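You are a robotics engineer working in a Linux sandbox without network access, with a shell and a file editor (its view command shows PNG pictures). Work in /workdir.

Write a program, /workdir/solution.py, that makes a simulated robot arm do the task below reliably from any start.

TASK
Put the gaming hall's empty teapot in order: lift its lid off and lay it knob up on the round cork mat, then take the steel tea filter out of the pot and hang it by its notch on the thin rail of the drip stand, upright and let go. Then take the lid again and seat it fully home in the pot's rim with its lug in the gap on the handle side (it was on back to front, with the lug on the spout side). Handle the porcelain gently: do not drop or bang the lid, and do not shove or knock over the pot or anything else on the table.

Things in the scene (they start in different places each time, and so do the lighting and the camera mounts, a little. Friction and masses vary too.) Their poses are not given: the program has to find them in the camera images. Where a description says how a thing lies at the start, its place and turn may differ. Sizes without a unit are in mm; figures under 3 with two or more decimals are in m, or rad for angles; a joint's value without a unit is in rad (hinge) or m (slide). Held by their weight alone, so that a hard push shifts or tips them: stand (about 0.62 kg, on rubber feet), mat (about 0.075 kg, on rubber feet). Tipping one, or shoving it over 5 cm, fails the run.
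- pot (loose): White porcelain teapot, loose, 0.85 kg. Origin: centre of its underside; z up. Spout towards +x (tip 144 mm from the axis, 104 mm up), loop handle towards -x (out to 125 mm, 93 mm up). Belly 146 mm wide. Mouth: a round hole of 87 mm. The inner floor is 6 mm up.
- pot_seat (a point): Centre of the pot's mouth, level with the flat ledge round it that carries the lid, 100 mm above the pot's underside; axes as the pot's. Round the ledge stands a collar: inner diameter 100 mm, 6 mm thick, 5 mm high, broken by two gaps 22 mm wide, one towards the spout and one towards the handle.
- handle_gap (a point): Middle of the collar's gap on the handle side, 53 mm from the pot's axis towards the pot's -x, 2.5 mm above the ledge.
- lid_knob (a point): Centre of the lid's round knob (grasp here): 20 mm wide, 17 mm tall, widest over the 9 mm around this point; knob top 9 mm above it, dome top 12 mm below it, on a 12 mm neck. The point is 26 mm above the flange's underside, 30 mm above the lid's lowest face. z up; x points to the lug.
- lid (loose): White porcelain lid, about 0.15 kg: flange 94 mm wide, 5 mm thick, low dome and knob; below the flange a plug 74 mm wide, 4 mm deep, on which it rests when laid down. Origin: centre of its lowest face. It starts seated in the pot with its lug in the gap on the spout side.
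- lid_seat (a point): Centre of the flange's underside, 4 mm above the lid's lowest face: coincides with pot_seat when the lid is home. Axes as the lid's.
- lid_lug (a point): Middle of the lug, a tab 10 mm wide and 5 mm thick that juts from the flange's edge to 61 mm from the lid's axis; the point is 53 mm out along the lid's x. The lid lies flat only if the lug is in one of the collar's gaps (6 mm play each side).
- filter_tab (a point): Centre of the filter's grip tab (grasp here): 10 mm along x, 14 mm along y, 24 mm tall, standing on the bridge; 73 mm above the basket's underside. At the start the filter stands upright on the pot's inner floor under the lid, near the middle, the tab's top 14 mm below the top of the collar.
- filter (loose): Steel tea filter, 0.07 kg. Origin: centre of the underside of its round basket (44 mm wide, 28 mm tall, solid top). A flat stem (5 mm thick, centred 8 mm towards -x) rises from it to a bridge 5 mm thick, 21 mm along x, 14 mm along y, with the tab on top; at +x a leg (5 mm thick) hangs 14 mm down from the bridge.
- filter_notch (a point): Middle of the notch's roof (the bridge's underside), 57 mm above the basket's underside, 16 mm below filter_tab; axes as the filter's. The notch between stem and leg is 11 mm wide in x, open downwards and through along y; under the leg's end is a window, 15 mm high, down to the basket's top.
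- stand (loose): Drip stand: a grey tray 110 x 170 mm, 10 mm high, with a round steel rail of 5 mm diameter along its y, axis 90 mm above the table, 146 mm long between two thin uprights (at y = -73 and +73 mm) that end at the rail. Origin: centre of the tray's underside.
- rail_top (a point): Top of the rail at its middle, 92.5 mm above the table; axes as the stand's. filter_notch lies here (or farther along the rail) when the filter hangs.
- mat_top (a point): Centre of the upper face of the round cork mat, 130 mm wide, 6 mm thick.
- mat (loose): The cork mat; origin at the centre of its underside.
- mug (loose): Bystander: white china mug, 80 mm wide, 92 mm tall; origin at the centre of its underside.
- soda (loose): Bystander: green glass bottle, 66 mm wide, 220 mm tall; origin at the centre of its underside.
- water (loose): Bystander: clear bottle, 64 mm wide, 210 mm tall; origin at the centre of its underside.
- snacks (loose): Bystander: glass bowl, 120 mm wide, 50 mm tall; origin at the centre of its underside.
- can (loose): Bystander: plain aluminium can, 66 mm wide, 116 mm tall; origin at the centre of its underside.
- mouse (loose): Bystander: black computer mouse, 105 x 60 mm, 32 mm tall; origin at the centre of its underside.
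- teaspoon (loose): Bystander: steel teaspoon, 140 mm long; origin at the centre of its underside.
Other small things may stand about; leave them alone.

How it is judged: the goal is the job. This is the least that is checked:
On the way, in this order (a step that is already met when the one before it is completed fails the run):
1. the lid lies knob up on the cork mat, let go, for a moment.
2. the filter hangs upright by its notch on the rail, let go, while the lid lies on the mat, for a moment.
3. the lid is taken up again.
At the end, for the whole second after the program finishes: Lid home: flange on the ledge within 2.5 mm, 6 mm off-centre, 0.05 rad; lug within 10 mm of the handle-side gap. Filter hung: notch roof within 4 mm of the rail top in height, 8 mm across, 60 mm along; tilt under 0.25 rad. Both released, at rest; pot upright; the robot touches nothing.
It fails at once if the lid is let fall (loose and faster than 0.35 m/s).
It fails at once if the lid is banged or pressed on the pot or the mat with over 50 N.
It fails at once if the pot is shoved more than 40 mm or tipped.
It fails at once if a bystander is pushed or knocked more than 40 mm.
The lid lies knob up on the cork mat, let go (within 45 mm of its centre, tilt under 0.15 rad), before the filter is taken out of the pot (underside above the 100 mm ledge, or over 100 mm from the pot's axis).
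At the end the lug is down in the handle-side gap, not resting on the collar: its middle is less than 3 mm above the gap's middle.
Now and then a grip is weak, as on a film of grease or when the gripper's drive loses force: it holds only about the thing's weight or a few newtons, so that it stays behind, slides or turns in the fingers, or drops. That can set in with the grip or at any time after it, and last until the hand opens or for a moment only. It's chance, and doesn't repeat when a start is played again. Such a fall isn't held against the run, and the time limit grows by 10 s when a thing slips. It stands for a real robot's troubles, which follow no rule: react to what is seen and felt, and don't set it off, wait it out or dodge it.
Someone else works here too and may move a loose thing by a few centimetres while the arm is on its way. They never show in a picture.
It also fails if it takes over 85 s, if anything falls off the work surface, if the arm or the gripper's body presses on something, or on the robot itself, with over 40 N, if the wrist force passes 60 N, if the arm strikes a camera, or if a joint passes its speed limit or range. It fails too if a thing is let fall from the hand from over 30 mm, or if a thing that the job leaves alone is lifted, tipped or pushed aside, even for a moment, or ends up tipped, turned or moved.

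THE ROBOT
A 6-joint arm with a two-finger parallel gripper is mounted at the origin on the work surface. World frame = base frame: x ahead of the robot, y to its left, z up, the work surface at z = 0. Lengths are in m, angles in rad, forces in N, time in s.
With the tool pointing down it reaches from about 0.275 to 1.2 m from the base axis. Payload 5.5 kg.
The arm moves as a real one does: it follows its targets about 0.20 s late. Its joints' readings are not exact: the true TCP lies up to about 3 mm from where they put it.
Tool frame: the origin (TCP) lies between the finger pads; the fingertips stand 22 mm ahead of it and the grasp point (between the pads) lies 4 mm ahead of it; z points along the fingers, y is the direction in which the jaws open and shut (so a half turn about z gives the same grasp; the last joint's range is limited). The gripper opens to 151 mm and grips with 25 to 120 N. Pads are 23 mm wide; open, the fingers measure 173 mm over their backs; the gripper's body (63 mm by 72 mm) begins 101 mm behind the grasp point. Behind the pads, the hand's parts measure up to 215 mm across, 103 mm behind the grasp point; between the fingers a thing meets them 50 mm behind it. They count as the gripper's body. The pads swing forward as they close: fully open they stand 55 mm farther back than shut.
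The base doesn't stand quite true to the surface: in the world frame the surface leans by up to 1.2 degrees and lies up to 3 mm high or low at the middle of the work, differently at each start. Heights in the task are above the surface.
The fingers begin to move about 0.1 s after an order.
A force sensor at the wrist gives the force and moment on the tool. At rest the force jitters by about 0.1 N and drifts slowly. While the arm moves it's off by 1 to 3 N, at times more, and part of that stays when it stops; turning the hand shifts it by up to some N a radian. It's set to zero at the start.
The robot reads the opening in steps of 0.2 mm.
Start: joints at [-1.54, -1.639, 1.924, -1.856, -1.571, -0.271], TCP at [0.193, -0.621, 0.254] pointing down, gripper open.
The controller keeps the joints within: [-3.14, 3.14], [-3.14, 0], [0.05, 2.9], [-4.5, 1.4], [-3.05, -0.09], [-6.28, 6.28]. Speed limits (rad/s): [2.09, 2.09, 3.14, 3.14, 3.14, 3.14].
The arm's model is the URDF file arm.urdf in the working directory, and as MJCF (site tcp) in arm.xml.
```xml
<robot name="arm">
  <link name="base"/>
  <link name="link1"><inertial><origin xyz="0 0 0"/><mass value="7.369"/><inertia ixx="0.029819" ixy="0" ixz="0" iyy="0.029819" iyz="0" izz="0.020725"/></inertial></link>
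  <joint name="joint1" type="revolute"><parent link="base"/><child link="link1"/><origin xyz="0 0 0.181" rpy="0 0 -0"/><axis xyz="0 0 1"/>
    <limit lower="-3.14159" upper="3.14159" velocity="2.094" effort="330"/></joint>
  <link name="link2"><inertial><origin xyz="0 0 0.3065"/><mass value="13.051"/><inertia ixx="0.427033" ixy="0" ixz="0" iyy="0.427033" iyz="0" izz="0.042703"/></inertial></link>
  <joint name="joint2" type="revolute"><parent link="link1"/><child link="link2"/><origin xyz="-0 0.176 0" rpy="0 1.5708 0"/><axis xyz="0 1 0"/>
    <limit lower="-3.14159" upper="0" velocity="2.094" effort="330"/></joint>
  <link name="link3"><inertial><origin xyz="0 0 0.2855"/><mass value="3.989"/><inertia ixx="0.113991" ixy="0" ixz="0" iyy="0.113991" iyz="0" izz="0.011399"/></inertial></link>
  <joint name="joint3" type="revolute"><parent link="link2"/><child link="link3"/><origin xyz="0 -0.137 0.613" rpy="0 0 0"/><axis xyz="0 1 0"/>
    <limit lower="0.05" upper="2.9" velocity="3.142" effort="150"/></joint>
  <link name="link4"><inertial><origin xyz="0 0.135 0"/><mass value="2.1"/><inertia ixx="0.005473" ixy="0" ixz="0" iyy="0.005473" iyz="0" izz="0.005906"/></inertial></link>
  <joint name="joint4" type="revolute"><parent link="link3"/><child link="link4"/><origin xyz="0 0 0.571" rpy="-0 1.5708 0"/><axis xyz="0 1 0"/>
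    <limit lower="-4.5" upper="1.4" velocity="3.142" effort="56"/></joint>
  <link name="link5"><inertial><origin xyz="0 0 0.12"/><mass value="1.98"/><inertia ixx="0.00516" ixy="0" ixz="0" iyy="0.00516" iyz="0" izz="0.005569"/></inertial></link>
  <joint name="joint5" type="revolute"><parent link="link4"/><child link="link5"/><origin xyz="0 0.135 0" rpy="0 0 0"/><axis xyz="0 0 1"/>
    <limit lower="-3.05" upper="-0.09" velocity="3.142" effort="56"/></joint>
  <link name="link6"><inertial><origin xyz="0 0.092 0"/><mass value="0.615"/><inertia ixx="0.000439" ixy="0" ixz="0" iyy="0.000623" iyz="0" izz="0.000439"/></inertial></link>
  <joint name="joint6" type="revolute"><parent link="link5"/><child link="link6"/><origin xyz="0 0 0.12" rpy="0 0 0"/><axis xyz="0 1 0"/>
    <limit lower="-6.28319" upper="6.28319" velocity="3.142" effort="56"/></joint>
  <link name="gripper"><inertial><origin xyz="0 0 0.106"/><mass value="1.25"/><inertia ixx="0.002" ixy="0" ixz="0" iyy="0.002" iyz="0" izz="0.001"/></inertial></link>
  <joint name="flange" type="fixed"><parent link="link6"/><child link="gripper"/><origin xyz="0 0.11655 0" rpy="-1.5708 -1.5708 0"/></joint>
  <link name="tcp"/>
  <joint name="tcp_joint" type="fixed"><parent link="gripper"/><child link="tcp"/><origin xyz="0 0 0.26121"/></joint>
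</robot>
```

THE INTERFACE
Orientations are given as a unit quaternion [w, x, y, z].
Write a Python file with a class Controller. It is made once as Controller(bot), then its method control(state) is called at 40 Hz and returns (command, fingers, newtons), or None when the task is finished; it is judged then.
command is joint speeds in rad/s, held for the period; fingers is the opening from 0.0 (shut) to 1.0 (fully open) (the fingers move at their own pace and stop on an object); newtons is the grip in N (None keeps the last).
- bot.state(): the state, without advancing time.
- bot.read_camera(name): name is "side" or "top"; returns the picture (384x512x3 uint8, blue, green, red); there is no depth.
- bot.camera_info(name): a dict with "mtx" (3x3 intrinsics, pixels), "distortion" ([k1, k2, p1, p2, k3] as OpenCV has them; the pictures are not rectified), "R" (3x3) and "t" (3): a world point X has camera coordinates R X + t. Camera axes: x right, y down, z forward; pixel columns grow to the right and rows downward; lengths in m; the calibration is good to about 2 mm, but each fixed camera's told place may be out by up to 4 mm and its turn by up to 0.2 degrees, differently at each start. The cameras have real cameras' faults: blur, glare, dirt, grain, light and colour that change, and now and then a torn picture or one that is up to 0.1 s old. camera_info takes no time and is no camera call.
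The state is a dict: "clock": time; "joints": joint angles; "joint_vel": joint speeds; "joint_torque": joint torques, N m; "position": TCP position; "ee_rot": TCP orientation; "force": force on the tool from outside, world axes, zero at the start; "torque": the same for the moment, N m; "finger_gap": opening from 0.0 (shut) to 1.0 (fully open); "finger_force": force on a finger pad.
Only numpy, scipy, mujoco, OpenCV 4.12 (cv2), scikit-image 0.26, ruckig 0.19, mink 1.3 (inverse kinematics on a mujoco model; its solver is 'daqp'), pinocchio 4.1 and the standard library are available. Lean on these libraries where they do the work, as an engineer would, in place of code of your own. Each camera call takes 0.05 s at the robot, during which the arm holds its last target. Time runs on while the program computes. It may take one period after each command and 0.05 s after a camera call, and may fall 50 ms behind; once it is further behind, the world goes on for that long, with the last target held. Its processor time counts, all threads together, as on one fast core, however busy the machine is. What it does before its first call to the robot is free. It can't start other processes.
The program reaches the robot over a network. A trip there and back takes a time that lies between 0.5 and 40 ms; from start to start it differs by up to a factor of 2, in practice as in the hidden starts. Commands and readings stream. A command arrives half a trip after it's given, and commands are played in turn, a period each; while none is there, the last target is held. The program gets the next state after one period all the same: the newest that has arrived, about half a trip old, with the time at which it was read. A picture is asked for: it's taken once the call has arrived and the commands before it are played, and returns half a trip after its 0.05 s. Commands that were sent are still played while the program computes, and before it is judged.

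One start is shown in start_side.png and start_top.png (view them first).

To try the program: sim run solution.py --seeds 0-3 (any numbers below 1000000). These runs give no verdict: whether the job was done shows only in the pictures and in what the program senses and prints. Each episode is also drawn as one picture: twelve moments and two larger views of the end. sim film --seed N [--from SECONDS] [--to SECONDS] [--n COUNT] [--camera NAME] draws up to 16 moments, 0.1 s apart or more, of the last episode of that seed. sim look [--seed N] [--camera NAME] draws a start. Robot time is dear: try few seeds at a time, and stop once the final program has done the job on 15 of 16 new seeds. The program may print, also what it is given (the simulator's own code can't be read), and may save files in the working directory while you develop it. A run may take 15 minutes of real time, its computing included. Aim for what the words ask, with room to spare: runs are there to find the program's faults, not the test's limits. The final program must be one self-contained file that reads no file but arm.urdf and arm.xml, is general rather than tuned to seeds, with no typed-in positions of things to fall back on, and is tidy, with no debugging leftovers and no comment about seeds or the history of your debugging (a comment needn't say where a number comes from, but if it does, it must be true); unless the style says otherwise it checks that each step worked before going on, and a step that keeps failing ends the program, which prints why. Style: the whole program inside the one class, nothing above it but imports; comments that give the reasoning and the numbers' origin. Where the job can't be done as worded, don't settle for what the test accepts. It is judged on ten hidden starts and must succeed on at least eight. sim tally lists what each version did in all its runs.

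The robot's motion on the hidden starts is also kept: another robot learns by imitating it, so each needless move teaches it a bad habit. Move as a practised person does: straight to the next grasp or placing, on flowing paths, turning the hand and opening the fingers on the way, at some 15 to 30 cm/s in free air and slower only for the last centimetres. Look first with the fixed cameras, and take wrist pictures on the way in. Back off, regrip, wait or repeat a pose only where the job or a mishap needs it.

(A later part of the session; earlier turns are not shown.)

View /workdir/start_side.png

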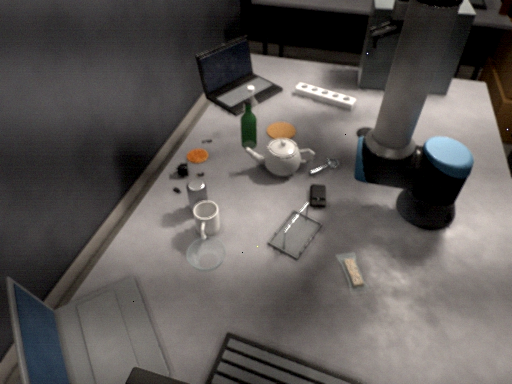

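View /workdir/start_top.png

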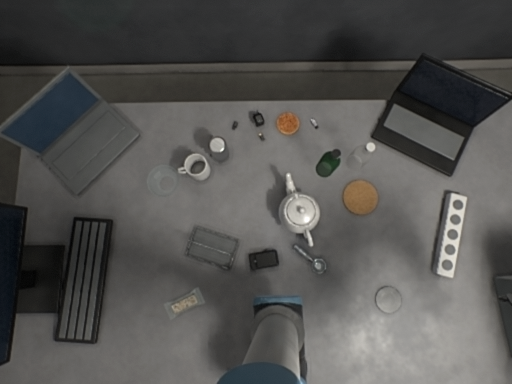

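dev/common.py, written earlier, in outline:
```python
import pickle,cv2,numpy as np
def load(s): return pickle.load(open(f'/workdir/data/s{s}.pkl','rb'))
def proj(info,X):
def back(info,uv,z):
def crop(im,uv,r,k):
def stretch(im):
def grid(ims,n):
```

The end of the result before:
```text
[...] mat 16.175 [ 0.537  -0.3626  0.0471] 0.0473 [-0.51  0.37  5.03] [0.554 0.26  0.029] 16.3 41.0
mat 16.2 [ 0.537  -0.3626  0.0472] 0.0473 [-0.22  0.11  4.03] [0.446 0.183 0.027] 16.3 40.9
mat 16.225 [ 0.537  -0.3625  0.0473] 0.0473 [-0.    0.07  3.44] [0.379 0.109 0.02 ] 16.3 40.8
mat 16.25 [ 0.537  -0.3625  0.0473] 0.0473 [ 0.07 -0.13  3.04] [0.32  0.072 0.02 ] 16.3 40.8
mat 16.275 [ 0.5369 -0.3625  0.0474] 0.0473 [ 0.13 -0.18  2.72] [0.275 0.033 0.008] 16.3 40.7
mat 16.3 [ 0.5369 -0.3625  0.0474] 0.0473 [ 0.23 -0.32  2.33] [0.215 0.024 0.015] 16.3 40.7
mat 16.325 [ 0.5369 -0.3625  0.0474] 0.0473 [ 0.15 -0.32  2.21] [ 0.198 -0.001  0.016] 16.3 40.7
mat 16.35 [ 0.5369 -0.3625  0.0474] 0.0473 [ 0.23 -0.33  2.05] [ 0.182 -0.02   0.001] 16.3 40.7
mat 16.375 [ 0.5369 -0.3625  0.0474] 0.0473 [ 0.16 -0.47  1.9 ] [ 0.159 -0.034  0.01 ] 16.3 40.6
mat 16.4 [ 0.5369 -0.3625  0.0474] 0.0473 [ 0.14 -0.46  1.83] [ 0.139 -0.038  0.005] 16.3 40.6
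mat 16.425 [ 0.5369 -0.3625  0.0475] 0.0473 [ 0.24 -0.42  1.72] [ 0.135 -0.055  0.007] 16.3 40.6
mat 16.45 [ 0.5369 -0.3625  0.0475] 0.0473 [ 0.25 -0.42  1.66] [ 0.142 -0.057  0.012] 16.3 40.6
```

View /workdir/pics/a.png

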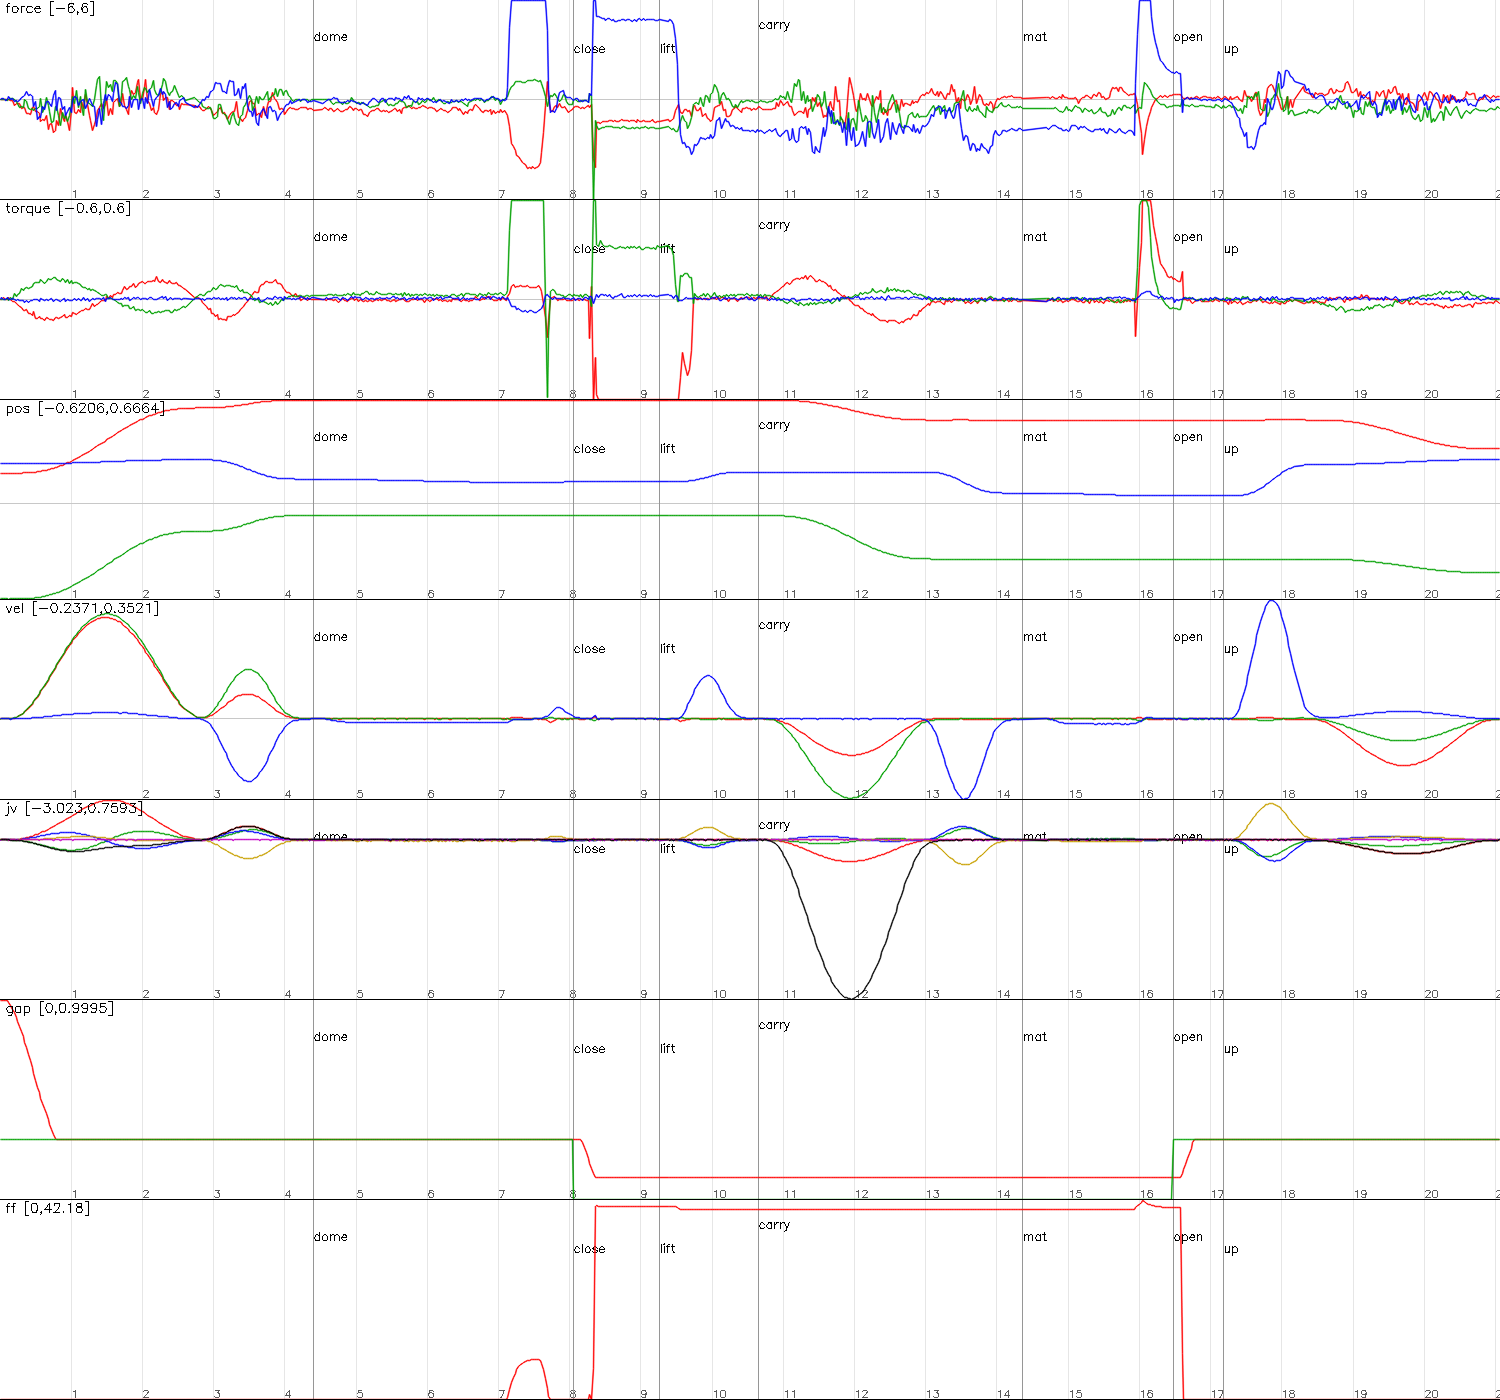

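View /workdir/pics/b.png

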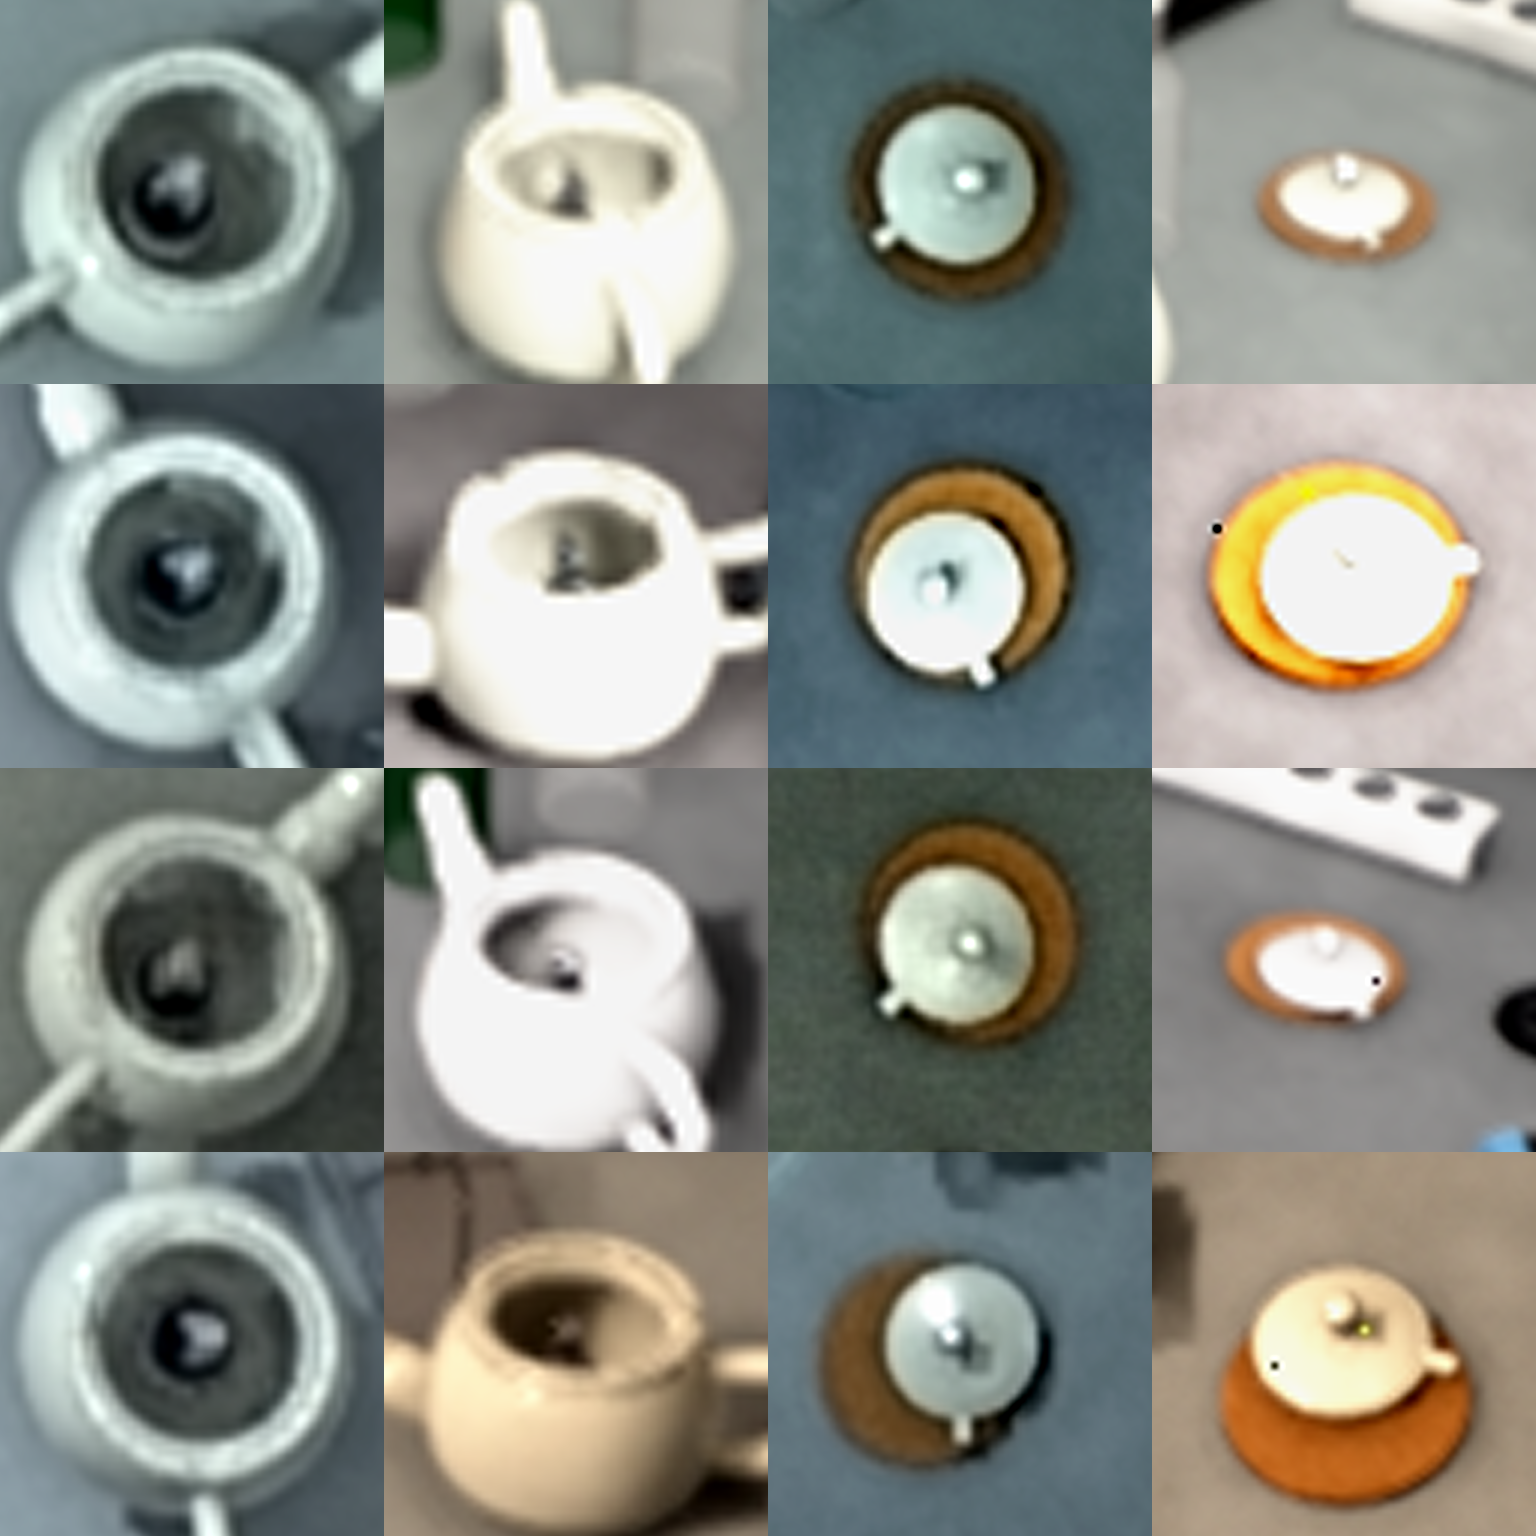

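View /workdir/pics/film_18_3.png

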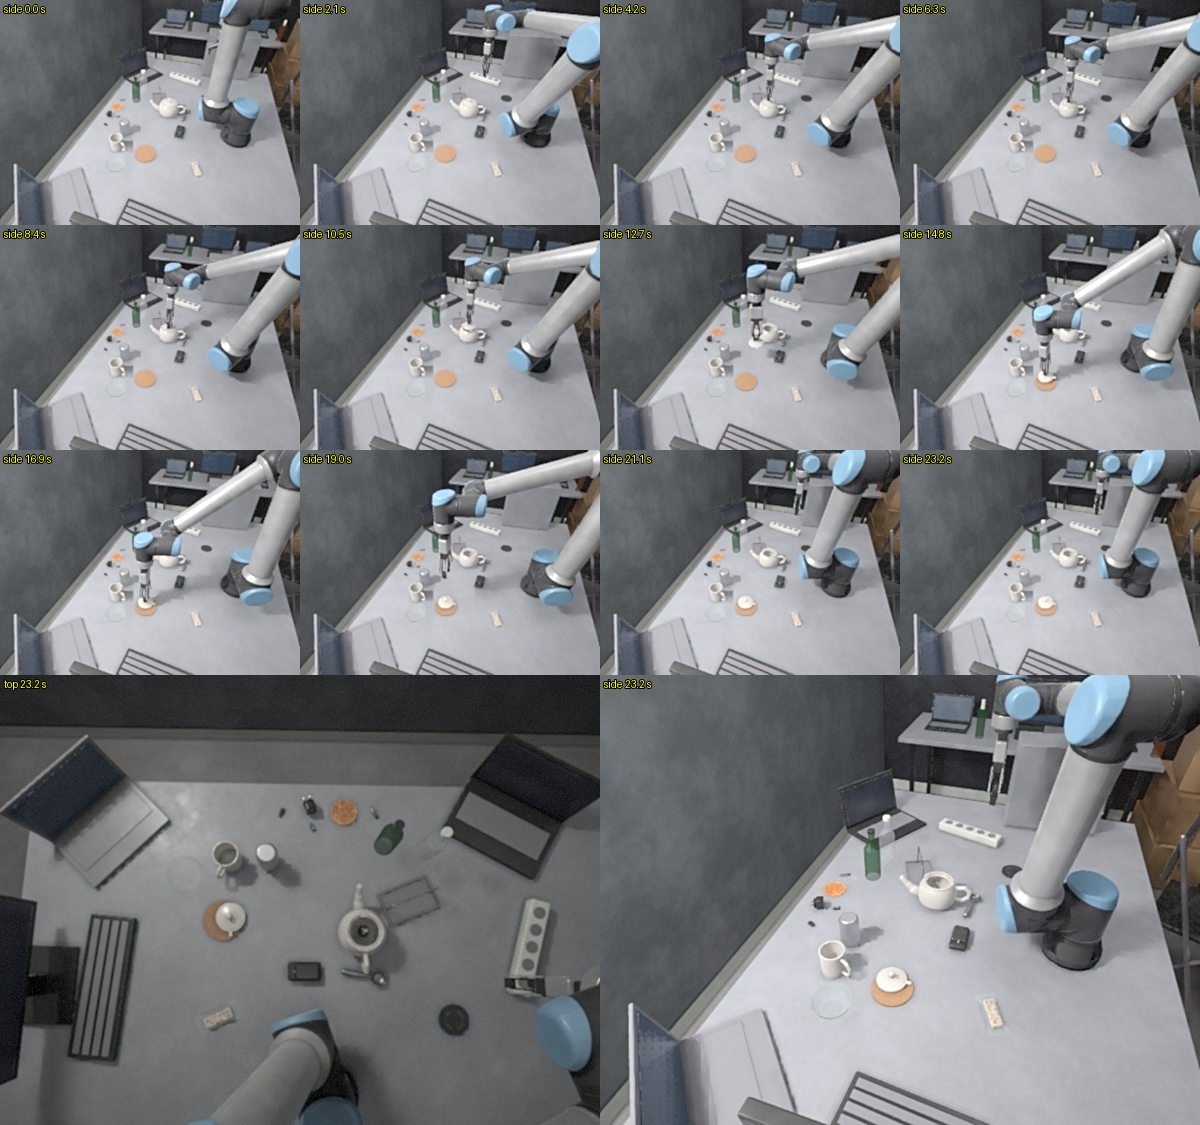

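```bash
cd /workdir; cat > dev/p2.py <<'E'
from common import *
R=pickle.load(open('dev/rough.pkl','rb'));o=[];o2=[]
for s in range(4):
    L,P=pickle.load(open(f'logs/e{s}.pkl','rb')); d=load(s)
    print(s,[round(l['finger_gap']*151,1) for l in L if l['tag']=='carry'][::30])
    X=np.r_[R[s]['pot'][:2],.075]
    for c in ('top','side'):
      for tag in ('overmat','away'):
        T=np.mean([p[3] for p in P if p[0]==tag and p[1]==c],0).astype(np.float32)
        o+=[stretch(crop(T,proj(d[c+'_info'],X),10,19.2))]
    if s in(0,3):
      for c in ('top','side'):
        for tag in ('go','above','overmat'):
          o2.append([p[3] for p in P if p[0]==tag and p[1]==c][0])
    for tag in('go','above'):
        i=[i for i,l in enumerate(L) if l['tag']==tag]; print(np.diff([L[k]['clock'] for k in range(i[0],i[-1])]).max(),end=' ')
    print(np.diff([l['clock'] for l in L]).round(3)[np.diff([l['clock'] for l in L])>.03])
cv2.imwrite('pics/b.png',grid(o,4));cv2.imwrite('pics/a.png',grid(o2,3))
E
python dev/p2.py
```

View /workdir/pics/b.png

View /workdir/pics/a.png

```text
0 [16.3, 16.3, 16.3, 16.3, 16.3]
0.125 
Traceback (most recent call last):
  File "/workdir/dev/p2.py", line 16, in <module>
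    i=[i for i,l in enumerate(L) if l['tag']==tag]; print(np.diff([L[k]['clock'] for k in range(i[0],i[-1])]).max(),end=' ')
                                                                                                ~^^^
IndexError: list index out of range
```

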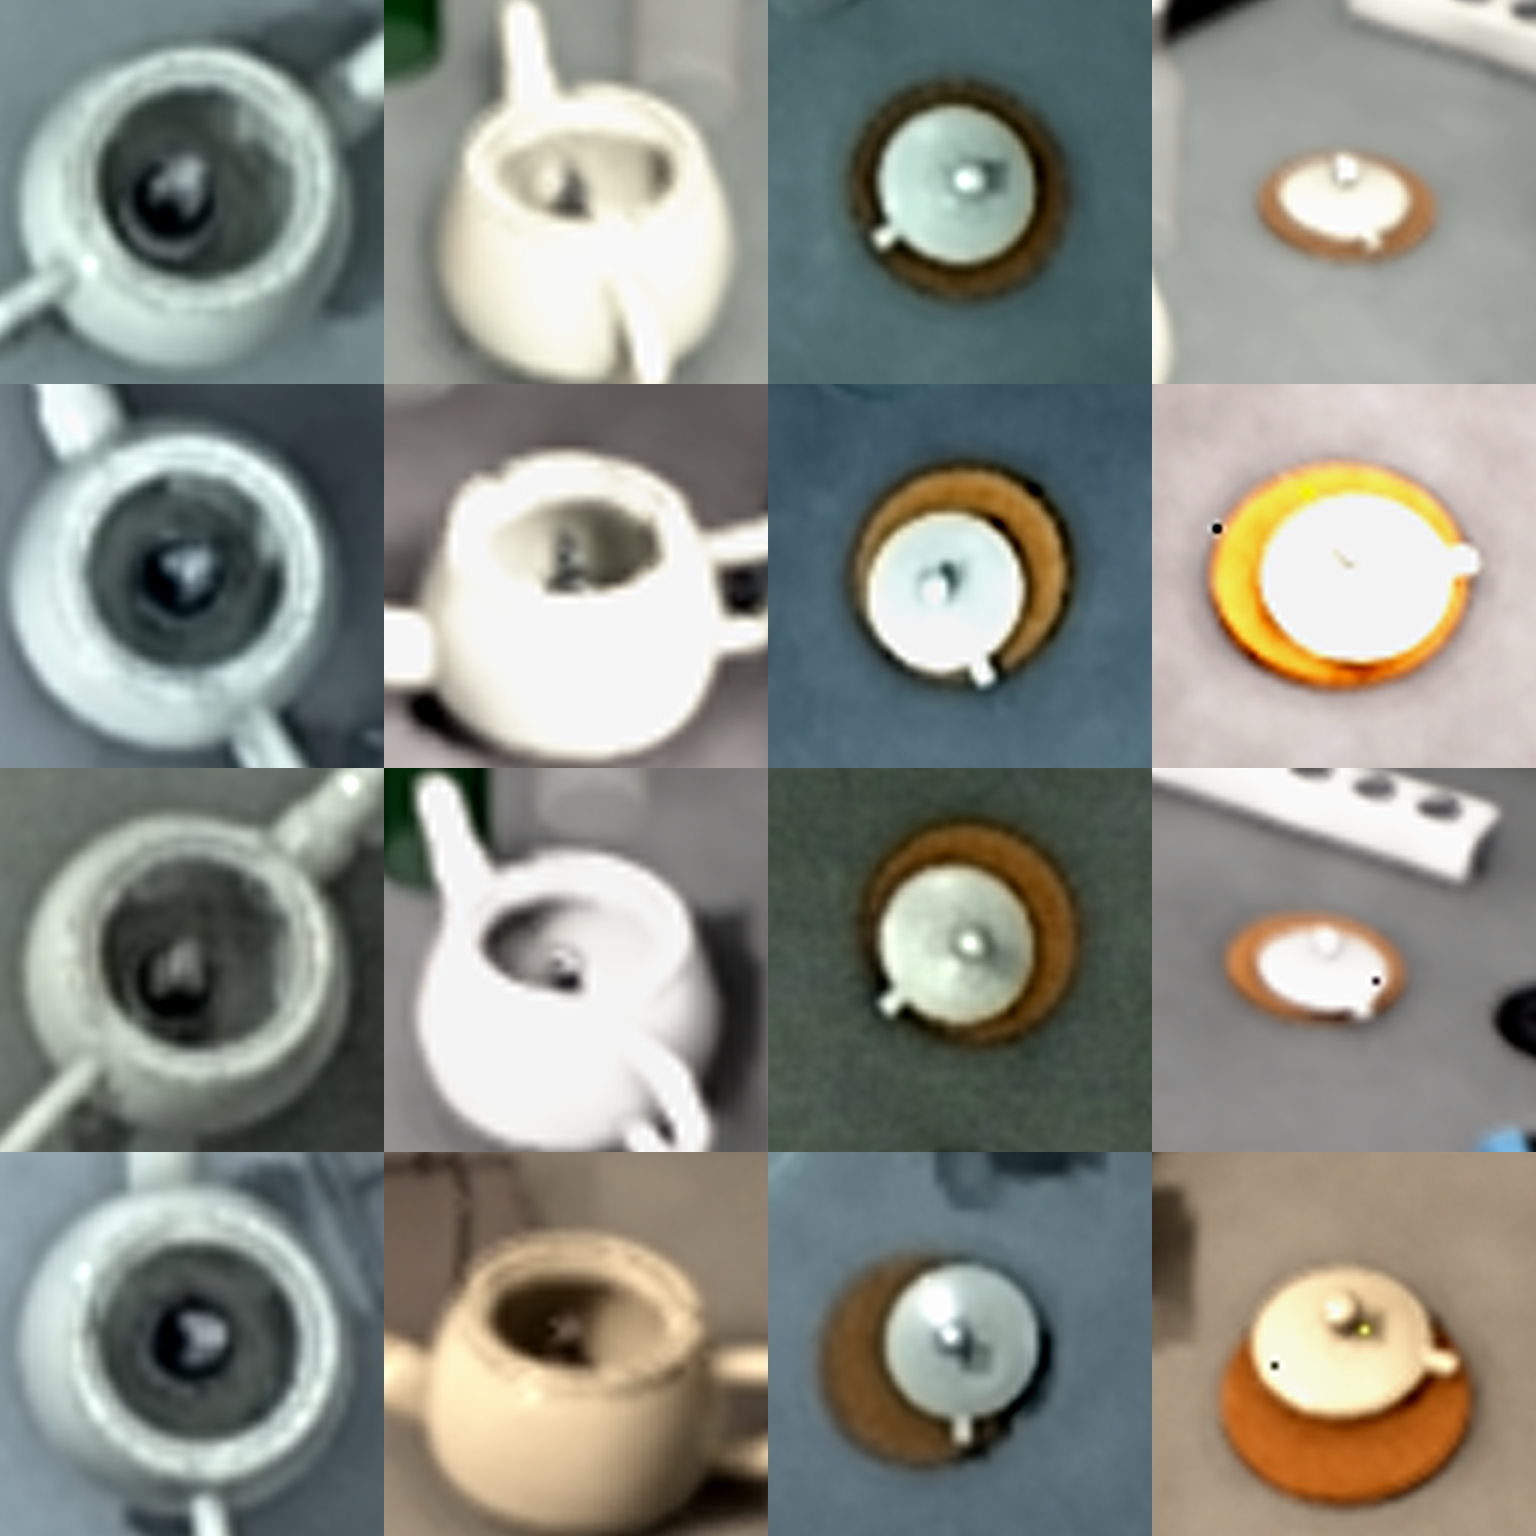

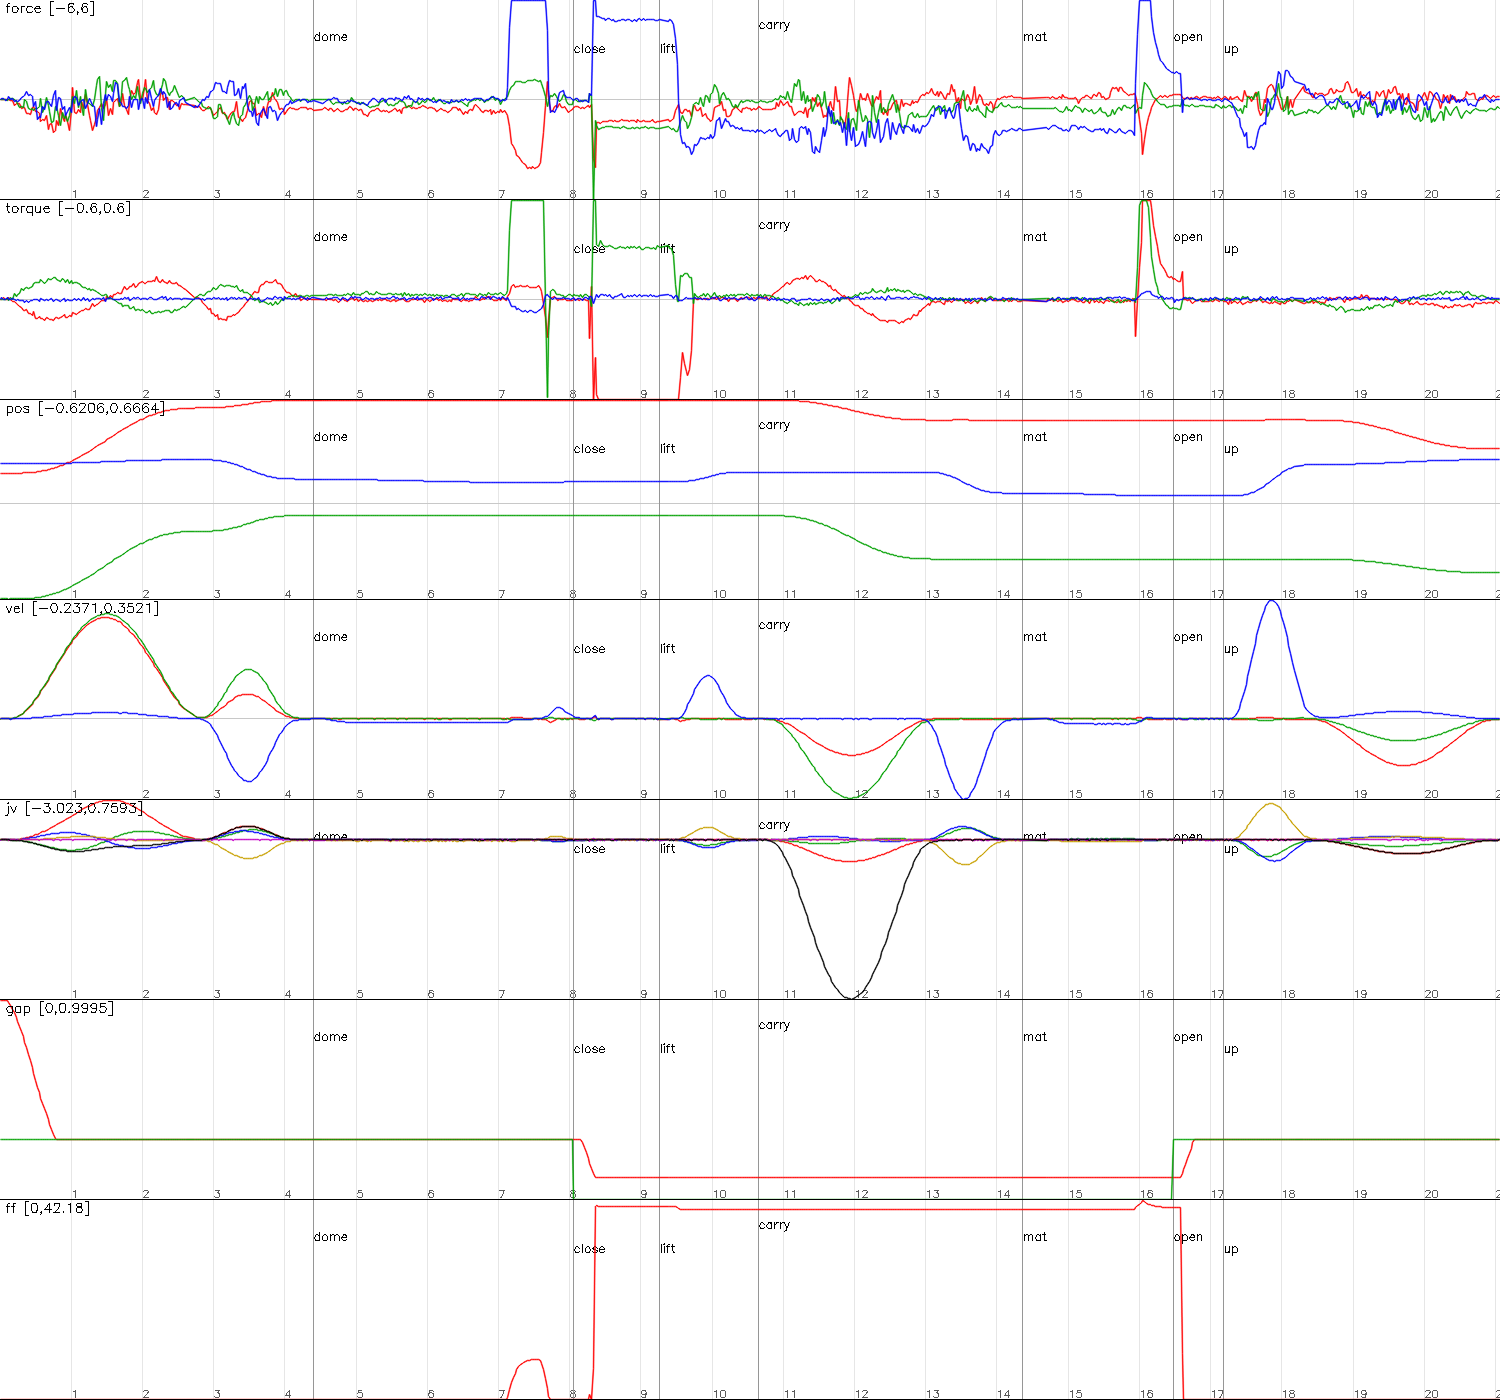

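```bash
cd /workdir; sed -i '/for tag in(.go/,+1d' dev/p2.py; python dev/p2.py
```

View /workdir/pics/b.png

View /workdir/pics/a.png

```text
0 [16.3, 16.3, 16.3, 16.3, 16.3]
[0.125 0.133 0.125 0.342 0.125]
1 [16.3, 16.3, 16.3, 16.3, 16.3]
[0.125 0.133 0.125 0.333 0.125]
2 [16.0, 16.0, 16.0, 16.0, 16.0]
[0.125 0.133 0.125 0.342 0.125]
3 [15.6, 15.6, 15.6, 15.6, 15.6]
[0.133 0.125 0.133 0.333 0.133]
```

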